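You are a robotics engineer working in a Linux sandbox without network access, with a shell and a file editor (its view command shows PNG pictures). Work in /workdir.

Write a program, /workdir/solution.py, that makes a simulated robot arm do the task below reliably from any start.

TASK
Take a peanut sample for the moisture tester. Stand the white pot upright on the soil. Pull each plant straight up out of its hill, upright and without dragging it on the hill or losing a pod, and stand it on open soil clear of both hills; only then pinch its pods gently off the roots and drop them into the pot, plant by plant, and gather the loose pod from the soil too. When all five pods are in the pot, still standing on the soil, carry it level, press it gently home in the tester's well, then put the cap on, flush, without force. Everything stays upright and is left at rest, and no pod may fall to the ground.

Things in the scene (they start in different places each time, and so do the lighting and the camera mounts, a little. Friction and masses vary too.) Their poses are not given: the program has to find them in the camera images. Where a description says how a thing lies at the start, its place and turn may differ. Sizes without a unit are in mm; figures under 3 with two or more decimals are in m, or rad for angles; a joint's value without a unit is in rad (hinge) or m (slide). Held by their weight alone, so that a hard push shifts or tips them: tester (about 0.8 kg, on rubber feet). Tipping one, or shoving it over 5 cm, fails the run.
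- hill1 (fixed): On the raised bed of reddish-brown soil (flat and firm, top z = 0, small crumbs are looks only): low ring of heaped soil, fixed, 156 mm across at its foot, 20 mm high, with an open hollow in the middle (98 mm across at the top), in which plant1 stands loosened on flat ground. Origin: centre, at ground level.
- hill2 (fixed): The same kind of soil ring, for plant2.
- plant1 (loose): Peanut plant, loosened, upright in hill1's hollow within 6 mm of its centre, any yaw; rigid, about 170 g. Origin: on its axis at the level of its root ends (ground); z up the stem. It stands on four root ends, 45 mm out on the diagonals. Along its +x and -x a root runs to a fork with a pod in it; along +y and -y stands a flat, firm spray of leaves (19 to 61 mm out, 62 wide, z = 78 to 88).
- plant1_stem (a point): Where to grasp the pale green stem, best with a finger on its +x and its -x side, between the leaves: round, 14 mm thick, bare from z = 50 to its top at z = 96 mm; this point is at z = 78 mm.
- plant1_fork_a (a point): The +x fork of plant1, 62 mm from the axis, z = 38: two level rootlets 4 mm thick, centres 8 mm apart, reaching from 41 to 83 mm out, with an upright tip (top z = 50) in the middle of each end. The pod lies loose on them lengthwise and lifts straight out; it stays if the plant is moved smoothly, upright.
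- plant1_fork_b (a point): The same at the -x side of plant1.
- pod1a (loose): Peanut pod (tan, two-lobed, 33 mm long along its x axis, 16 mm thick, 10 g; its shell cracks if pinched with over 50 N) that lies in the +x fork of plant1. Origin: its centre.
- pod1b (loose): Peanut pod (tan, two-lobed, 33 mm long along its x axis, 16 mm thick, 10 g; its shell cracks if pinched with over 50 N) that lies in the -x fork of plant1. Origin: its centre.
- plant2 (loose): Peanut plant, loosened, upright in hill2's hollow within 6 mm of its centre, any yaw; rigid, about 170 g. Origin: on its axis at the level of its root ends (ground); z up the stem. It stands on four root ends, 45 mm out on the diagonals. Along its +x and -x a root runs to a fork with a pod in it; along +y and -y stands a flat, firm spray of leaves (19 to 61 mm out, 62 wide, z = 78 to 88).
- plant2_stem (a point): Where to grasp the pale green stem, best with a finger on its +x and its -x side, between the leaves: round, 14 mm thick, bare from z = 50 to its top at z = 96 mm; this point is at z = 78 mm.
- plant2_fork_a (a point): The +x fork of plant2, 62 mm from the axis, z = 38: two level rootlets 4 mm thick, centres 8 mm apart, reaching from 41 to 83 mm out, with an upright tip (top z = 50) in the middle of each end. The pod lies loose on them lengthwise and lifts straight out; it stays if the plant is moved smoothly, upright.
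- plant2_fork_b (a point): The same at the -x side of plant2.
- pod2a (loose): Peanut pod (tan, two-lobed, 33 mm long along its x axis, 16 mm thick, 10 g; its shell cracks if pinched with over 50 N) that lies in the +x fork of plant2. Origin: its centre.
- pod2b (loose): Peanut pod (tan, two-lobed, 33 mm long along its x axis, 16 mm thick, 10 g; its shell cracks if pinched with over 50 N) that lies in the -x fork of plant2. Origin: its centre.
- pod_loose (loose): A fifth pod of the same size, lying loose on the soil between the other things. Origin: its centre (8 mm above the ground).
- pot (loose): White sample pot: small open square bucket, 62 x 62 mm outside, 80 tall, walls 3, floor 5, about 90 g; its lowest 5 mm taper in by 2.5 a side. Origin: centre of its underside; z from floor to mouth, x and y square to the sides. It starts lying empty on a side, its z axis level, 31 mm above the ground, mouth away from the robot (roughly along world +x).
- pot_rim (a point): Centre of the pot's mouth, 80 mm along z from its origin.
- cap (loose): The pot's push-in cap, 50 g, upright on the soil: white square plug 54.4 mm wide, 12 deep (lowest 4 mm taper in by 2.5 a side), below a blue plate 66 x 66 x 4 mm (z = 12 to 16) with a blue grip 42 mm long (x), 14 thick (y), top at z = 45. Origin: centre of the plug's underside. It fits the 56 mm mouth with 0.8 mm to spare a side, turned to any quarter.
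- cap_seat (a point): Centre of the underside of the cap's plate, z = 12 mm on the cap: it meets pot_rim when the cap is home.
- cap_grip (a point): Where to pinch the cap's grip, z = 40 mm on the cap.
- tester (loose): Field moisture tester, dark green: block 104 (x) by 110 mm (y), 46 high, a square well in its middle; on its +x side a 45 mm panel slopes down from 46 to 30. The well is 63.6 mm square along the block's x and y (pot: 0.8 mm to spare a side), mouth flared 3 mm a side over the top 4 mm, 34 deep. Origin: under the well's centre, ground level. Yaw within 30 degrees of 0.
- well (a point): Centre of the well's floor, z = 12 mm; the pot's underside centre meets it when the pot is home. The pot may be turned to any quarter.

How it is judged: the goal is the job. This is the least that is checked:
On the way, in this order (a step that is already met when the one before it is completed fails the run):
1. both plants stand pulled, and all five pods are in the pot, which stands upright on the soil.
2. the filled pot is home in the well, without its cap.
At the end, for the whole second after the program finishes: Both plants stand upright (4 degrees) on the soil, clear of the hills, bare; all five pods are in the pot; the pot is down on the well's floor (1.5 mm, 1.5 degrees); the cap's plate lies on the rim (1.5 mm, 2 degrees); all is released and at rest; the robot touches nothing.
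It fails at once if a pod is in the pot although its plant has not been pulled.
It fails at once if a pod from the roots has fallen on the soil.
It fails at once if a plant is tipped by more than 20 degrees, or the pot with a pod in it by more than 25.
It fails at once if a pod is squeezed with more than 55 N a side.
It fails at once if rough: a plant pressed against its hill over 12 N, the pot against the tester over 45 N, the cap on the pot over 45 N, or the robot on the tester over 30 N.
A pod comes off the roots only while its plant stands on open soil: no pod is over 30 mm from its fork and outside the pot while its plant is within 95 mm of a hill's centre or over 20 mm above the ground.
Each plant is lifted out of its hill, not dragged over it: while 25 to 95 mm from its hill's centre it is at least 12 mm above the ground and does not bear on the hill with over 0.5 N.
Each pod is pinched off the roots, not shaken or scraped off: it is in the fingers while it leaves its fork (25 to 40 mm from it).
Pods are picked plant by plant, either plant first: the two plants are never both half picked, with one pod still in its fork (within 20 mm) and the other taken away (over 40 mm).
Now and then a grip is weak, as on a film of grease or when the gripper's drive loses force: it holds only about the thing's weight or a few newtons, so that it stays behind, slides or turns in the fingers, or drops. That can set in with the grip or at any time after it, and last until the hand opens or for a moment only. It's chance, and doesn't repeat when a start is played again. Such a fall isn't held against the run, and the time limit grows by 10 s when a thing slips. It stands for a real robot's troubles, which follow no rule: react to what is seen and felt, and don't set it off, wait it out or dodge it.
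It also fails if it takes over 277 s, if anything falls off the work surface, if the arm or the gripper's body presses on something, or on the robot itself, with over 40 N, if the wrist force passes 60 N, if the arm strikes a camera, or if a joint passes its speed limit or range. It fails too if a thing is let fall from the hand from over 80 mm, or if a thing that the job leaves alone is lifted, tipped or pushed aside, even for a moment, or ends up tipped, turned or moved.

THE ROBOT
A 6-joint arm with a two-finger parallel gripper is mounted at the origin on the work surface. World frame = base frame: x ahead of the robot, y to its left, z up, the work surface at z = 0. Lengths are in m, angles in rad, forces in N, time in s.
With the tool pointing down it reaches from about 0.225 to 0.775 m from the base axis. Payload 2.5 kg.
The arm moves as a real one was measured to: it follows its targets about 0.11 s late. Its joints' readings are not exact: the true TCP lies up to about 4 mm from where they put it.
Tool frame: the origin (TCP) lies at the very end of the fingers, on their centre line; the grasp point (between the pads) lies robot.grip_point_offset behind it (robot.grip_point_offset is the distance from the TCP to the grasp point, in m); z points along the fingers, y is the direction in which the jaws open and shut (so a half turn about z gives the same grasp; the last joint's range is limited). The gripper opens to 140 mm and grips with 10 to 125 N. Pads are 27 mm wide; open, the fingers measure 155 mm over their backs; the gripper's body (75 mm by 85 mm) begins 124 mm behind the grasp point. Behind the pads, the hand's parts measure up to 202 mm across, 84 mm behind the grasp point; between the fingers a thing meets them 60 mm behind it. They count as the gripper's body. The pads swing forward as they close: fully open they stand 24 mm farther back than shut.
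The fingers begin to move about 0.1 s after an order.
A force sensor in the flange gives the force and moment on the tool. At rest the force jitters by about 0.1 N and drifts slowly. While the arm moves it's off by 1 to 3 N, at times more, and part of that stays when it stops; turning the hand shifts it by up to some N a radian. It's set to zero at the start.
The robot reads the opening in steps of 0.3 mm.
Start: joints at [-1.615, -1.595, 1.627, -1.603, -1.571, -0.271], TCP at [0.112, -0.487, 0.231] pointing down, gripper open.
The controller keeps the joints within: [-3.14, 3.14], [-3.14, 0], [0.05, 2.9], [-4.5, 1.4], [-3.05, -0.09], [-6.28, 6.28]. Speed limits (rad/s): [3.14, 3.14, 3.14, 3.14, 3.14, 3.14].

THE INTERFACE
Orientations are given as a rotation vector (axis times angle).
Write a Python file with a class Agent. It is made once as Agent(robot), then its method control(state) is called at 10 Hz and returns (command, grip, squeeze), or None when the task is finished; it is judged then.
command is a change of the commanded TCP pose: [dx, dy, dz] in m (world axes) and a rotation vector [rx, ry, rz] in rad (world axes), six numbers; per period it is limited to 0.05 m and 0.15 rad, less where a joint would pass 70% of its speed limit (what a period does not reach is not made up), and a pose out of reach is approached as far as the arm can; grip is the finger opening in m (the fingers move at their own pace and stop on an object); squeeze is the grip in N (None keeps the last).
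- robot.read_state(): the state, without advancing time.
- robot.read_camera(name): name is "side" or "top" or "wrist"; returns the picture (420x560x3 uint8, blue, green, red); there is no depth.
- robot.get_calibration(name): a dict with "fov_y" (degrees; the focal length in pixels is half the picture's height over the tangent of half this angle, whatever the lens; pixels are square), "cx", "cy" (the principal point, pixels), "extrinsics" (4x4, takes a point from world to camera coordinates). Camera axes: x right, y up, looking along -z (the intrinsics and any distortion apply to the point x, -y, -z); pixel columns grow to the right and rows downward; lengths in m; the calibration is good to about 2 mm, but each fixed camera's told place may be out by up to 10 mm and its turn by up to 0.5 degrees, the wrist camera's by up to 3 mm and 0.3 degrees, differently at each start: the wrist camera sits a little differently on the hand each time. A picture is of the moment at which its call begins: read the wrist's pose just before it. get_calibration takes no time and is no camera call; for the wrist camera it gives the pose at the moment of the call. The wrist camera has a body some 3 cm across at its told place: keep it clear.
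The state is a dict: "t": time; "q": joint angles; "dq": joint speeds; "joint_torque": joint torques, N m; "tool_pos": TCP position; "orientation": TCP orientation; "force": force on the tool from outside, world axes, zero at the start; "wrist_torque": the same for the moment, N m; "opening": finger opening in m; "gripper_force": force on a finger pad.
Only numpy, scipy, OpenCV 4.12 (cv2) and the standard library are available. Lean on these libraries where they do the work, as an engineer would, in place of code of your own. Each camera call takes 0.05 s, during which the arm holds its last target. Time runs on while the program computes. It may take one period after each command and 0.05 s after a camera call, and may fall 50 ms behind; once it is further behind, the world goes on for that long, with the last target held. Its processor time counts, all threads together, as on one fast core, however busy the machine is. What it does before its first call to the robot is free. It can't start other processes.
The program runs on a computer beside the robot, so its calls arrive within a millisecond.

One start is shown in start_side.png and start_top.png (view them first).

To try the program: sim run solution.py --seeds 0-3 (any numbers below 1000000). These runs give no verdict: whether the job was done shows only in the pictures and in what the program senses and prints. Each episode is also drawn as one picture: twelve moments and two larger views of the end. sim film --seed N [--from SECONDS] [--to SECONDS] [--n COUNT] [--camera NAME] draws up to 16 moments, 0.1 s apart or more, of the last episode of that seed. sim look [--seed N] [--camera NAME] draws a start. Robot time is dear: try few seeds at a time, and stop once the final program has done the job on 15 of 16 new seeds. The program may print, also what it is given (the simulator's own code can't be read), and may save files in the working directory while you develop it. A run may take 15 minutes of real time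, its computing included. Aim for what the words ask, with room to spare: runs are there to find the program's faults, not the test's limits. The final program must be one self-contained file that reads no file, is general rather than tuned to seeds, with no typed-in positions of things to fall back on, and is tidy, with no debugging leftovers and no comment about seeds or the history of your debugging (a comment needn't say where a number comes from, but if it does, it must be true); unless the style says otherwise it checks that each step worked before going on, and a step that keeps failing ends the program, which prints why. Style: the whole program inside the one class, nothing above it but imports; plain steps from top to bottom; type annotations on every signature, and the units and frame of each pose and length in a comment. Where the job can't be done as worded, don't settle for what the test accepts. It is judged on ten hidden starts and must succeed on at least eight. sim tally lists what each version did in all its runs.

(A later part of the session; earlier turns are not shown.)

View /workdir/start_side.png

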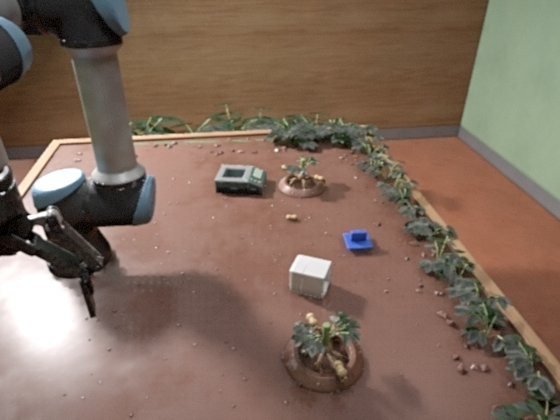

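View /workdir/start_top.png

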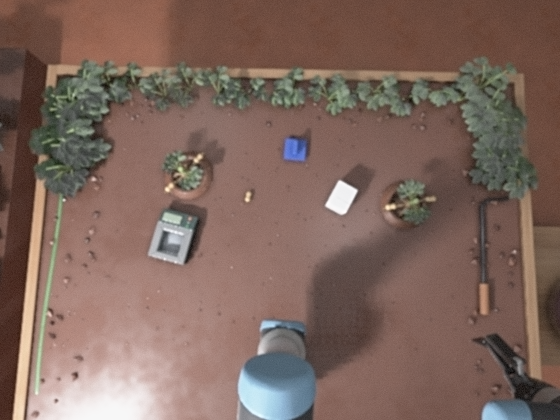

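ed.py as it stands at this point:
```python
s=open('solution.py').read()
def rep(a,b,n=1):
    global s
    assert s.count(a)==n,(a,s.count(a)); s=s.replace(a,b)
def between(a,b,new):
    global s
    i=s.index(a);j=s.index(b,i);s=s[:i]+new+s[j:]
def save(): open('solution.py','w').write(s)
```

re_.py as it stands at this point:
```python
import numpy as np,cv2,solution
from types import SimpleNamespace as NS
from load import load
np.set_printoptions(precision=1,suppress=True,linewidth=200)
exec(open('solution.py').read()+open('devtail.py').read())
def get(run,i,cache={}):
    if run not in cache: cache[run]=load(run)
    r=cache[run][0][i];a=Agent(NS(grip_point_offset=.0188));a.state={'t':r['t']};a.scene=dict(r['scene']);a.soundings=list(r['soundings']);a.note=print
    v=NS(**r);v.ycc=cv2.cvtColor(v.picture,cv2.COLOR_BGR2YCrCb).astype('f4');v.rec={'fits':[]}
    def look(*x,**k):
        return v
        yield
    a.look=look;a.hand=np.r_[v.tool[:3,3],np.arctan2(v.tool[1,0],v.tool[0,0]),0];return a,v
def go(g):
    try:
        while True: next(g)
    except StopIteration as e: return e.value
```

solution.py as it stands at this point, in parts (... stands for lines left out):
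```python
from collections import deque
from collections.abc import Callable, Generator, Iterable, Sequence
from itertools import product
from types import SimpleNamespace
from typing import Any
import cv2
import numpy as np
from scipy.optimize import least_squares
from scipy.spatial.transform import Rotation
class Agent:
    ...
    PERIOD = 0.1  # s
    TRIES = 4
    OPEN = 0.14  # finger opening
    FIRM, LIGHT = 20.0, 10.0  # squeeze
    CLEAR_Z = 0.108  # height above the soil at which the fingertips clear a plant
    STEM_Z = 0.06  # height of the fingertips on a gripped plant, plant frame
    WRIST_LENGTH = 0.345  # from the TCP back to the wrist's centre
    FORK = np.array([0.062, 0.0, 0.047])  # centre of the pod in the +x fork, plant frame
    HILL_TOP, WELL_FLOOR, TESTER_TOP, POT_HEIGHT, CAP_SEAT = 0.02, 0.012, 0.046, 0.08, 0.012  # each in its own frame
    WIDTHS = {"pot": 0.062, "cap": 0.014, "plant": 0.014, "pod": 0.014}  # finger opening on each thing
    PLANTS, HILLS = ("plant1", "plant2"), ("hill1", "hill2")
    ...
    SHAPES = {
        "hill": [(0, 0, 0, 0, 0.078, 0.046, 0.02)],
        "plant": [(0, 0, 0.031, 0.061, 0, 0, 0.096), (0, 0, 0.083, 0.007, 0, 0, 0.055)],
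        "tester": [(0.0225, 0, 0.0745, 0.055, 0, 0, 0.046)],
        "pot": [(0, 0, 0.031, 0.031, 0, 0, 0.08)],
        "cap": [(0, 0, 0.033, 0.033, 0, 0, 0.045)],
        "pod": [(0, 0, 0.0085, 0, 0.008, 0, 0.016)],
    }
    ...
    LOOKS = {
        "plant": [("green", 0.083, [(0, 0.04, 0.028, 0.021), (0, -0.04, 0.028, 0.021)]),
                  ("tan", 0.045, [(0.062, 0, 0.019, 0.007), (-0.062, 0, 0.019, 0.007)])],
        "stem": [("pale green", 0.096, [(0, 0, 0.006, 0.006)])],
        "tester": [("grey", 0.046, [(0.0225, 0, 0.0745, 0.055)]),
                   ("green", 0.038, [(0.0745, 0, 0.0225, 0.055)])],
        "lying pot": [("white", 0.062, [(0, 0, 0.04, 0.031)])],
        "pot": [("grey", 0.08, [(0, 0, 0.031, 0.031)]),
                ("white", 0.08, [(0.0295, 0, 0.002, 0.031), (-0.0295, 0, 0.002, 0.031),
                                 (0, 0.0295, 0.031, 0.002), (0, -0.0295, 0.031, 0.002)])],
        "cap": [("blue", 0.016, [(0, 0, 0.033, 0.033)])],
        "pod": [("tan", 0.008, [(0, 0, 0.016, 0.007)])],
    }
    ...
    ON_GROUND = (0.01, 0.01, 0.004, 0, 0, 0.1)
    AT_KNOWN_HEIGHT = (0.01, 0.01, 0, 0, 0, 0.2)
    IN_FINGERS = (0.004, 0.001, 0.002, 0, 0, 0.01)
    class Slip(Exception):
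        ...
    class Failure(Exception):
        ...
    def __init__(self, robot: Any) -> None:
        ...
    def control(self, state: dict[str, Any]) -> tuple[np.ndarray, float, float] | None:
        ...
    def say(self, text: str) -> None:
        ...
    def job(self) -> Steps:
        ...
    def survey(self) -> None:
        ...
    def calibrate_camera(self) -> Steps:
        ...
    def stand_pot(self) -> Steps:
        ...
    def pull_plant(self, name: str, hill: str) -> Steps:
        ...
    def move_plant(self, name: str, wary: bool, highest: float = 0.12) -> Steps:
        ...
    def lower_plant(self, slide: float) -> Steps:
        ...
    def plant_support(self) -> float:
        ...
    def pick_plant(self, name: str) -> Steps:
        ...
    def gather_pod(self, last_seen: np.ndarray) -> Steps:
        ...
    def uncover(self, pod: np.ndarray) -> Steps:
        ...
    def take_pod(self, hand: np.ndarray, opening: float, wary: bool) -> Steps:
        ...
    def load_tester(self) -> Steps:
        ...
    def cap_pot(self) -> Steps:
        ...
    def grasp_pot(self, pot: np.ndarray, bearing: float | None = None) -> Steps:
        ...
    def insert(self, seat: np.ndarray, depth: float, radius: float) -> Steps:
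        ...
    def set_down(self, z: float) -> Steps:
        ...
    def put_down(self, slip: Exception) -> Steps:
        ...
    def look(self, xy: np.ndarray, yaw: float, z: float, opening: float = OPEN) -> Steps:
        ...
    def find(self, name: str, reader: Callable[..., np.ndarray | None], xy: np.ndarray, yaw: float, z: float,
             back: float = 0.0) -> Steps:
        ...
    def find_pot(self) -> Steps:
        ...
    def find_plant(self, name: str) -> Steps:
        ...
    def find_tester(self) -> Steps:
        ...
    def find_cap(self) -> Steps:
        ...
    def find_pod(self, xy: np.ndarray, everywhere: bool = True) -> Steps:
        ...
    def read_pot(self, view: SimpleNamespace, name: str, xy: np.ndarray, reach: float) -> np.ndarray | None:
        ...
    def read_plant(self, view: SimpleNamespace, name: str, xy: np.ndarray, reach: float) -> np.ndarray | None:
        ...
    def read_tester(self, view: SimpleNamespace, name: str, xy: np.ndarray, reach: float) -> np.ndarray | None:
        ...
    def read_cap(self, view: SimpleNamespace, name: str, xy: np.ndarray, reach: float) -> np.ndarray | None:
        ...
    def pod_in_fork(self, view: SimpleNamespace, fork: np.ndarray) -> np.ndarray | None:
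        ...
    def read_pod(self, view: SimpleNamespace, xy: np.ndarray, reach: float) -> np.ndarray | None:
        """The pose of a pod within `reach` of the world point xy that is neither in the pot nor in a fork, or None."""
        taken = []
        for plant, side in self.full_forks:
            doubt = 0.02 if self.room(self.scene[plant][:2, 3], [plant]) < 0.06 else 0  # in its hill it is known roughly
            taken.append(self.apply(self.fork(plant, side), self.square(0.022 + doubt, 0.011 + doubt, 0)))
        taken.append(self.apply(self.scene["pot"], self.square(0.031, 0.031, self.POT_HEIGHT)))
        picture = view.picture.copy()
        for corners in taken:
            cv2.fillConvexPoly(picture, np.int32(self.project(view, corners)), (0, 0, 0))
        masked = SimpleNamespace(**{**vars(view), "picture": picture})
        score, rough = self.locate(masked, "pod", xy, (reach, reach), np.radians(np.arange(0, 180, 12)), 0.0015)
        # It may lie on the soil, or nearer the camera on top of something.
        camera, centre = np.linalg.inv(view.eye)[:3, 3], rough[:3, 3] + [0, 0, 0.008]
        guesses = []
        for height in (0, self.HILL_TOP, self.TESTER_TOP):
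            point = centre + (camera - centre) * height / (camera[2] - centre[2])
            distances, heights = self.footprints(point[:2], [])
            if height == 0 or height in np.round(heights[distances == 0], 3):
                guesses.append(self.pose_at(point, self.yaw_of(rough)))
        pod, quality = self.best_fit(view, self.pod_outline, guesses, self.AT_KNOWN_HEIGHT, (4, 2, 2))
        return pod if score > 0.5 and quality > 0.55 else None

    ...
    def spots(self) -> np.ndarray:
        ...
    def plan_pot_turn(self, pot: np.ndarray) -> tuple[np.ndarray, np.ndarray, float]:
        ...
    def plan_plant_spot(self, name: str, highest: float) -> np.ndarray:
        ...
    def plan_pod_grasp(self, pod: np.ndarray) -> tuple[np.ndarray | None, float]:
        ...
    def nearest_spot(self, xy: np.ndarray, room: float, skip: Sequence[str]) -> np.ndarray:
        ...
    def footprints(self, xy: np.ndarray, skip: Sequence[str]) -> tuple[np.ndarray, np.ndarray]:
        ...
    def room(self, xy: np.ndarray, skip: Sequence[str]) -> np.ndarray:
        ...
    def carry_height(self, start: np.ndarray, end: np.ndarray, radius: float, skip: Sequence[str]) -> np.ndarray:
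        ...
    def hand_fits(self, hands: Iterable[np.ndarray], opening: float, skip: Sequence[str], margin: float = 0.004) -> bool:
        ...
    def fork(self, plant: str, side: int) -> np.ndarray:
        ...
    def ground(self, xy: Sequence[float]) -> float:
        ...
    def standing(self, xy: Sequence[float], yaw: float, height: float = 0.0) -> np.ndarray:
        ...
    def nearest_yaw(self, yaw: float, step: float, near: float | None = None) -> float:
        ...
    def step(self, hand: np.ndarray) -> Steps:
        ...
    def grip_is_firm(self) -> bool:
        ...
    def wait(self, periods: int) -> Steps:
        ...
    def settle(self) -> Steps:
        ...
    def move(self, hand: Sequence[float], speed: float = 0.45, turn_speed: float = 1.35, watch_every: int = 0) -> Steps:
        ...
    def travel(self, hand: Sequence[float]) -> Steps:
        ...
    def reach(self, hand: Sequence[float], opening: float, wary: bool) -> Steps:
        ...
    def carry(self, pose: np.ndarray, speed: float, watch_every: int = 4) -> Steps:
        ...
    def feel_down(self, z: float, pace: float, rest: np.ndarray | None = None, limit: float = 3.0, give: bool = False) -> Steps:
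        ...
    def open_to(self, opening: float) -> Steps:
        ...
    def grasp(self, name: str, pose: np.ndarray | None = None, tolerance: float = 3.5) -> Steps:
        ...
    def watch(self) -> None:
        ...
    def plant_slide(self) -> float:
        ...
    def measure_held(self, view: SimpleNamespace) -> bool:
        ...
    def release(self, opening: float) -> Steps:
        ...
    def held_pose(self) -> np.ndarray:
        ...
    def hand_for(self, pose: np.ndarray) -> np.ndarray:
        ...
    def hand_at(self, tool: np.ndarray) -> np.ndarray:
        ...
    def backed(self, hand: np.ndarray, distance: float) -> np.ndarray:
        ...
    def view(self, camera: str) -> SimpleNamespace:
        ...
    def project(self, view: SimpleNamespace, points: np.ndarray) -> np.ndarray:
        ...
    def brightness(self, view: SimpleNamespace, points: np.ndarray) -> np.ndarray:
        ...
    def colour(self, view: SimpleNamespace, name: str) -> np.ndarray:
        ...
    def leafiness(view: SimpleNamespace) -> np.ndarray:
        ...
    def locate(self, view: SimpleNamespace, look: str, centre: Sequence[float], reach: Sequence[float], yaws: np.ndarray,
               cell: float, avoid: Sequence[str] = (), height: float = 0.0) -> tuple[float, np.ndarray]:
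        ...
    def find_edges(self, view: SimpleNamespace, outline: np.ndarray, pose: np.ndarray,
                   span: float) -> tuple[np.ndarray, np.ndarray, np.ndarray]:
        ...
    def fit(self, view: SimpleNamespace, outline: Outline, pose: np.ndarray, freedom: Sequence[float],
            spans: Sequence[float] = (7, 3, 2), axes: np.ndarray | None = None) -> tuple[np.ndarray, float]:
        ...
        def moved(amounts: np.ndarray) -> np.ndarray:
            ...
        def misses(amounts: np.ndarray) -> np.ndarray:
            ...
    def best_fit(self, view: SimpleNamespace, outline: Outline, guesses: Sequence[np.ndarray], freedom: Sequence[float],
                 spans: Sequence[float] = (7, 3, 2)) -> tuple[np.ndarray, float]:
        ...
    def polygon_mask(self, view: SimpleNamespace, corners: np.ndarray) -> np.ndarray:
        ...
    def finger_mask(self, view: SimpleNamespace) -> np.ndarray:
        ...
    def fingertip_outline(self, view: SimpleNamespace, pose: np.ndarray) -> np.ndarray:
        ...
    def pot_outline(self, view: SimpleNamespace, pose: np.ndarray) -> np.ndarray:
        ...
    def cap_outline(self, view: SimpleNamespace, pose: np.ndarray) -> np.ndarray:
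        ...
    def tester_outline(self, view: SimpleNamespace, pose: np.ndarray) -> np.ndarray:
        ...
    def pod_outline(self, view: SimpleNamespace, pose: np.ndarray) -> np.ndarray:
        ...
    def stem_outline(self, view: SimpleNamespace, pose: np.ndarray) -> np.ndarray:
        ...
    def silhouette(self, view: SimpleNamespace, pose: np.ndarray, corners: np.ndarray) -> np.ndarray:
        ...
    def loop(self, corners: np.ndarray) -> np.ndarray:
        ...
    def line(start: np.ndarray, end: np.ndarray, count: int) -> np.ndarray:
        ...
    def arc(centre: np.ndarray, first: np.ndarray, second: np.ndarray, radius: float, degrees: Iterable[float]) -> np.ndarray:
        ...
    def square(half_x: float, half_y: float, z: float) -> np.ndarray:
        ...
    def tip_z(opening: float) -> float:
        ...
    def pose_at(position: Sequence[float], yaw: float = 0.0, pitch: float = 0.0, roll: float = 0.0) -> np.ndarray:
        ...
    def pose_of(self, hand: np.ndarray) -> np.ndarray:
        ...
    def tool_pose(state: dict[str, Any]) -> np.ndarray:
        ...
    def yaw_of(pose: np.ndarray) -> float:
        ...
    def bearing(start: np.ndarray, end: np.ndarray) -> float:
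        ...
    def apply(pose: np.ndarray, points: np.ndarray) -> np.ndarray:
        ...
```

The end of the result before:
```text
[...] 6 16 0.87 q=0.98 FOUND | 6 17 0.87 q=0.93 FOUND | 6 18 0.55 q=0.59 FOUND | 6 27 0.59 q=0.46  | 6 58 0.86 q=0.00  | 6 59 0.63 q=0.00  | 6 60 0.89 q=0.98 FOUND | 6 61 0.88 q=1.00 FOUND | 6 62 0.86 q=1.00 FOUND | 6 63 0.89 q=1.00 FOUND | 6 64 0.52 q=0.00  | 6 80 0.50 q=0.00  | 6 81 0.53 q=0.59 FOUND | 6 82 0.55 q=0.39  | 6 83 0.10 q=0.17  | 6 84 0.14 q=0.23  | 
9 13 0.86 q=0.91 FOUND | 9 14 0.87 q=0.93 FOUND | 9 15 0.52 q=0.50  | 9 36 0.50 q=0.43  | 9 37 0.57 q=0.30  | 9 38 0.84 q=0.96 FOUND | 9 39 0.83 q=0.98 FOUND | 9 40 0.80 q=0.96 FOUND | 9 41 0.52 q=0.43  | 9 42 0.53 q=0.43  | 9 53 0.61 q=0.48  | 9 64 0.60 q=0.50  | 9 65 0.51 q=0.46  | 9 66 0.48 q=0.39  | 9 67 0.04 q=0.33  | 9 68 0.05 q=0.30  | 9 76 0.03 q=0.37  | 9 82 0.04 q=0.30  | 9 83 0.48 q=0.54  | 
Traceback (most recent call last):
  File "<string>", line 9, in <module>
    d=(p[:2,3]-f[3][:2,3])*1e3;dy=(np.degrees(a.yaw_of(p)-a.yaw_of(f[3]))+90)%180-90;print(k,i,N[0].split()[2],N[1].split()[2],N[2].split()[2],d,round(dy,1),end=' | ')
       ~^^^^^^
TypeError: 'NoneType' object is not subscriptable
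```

```bash
cd /workdir; python3 - <<'E'
from ed import *
rep("return pod if score > 0.5 and quality > 0.55 else None","return pod if score > 0.62 and quality > 0.7 else None")
between("        taken = []\n","        masked =",'''        taken = self.finger_mask(view) | self.polygon_mask(view, self.apply(self.scene["pot"], self.square(0.028, 0.028, self.POT_HEIGHT)))
        for plant, side in self.full_forks:
            doubt = 0.02 if self.room(self.scene[plant][:2, 3], [plant]) < 0.06 else 0  # in its hill it is known roughly
            taken |= self.polygon_mask(view, self.apply(self.fork(plant, side), self.square(0.02 + doubt, 0.009 + doubt, 0)))
''')
rep('"picture": picture})','"picture": view.picture * ~taken[..., None]})')
save()
E
cat > pl.py <<'E'
from re_ import *
for k in range(2,14):
  V=load(k)[0]
  for i,w in enumerate(V):
    if any('plant' in f[2] for f in w['fits']):
      a,v=get(k,i);N=[];a.note=N.append;f=w['fits'][0];n=min(a.PLANTS,key=lambda n:np.linalg.norm(a.scene[n][:2,3]-f[3][:2,3]));p=a.read_plant(v,n,a.scene[n][:2,3],.07)
      if p is None: print('NONE',k,i,N,f[3][:2,3]);continue
      d=(p[:2,3]-f[3][:2,3])*1e3;dy=(np.degrees(a.yaw_of(p)-a.yaw_of(f[3]))+90)%180-90;print(k,i,N[0].split()[2],N[1].split()[2],N[2].split()[2],d,round(dy,1),end=' | ')
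  print()
E
python3 pl.py 2>&1 | head -30
```

```text
NONE 2 13 ['   locate stem 0.37 [ 527.  -393.    -1.2] -0', '   fit stem q=0.28  [ 527.  -393.7   -1.2] yaw -0.0 z [  0.   0. 100.]', '   locate plant 0.67 [ 527.  -397.7   -1.2] 162'] [ 0.5 -0.4]
2 35 0.39 q=0.53 0.66 [-0.  -1.5] 0.2 | 2 38 0.43 q=0.67 0.68 [0.1 0.2] -1.2 | 2 57 0.36 q=0.53 0.68 [ 0.9 -0.9] 0.8 | 
3 13 0.36 q=0.58 0.68 [-0.6  0.7] -0.0 | 3 33 0.39 q=0.61 0.69 [ 0. -0.] 0.5 | 3 36 0.37 q=0.47 0.65 [0.2 0.3] 1.0 | 3 53 0.40 q=0.53 0.68 [0.4 0.2] -0.0 | 
4 13 0.40 q=0.56 0.67 [0.9 0.2] 1.1 | 4 31 0.38 q=0.50 0.64 [0.3 0.6] -0.5 | 4 34 0.36 q=0.53 0.62 [0.2 0.4] -0.5 | 4 55 0.38 q=0.50 0.64 [0.2 0.5] 0.3 | 
5 13 0.38 q=0.44 0.66 [ 0.9 -0.1] -0.3 | 5 34 0.39 q=0.42 0.66 [ 0.6 -0.7] -0.4 | 5 37 0.42 q=0.61 0.69 [1.1 0.2] -0.2 | 5 55 0.34 q=0.47 0.68 [ 0.5 -0.5] -0.5 | 
6 18 0.36 q=0.75 0.66 [-0.1  0.1] 1.1 | 6 27 0.38 q=0.58 0.54 [-0.1  0.1] -0.9 | 6 58 0.36 q=0.69 0.54 [-0.   0.2] -0.8 | 6 64 0.38 q=0.44 0.65 [0.9 0.6] 0.4 | 6 80 0.39 q=0.50 0.65 [-0.1  0. ] 0.8 | 
7 16 0.38 q=0.58 0.65 [ 0.4 -1. ] 0.7 | 7 20 0.37 q=0.61 0.65 [ 0.2 -1.1] 0.8 | 7 55 0.41 q=0.64 0.67 [ 0.  -0.1] 1.0 | 7 59 0.39 q=0.58 0.50 [ 0. -0.] -0.4 | 7 74 0.39 q=0.58 0.51 [ 0.7 -0.9] 1.3 | 7 77 0.40 q=0.47 0.65 [0.1 0.1] 0.9 | 
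8 13 0.37 q=0.58 0.66 [-1.4 -0. ] 0.3 | 8 18 0.37 q=0.61 0.68 [-0.9  0. ] 0.1 | 8 37 0.39 q=0.64 0.65 [-0.1  0.1] -0.8 | 8 40 0.41 q=0.64 0.68 [0.  0.1] 1.2 | 8 52 0.37 q=0.64 0.54 [-13.3 -10.2] 0.2 | 
9 15 0.40 q=0.67 0.68 [0.4 0.9] 0.3 | 9 36 0.39 q=0.61 0.68 [-0.2  0.1] -0.1 | 9 42 0.23 q=0.56 0.66 [ 1.2 -0.1] 1.0 | 9 53 0.27 q=0.53 0.68 [ 1.4 -0.1] 0.9 | 9 64 0.39 q=0.44 0.62 [1.  0.4] -0.1 | 
10 12 0.40 q=0.42 0.66 [0.2 0.3] 0.8 | 10 18 0.40 q=0.50 0.66 [0.7 0.4] 0.8 | 10 46 0.40 q=0.50 0.65 [-0.2 -0.1] 0.9 | 10 47 0.39 q=0.67 0.67 [1.  0.6] -0.1 | 10 77 0.39 q=0.44 0.65 [0.4 0.3] -1.1 | 
11 15 0.35 q=0.64 0.65 [ 0.7 -1. ] -0.6 | 11 35 0.34 q=0.53 0.37 [ 4.8 -1.6] -4.4 |
```

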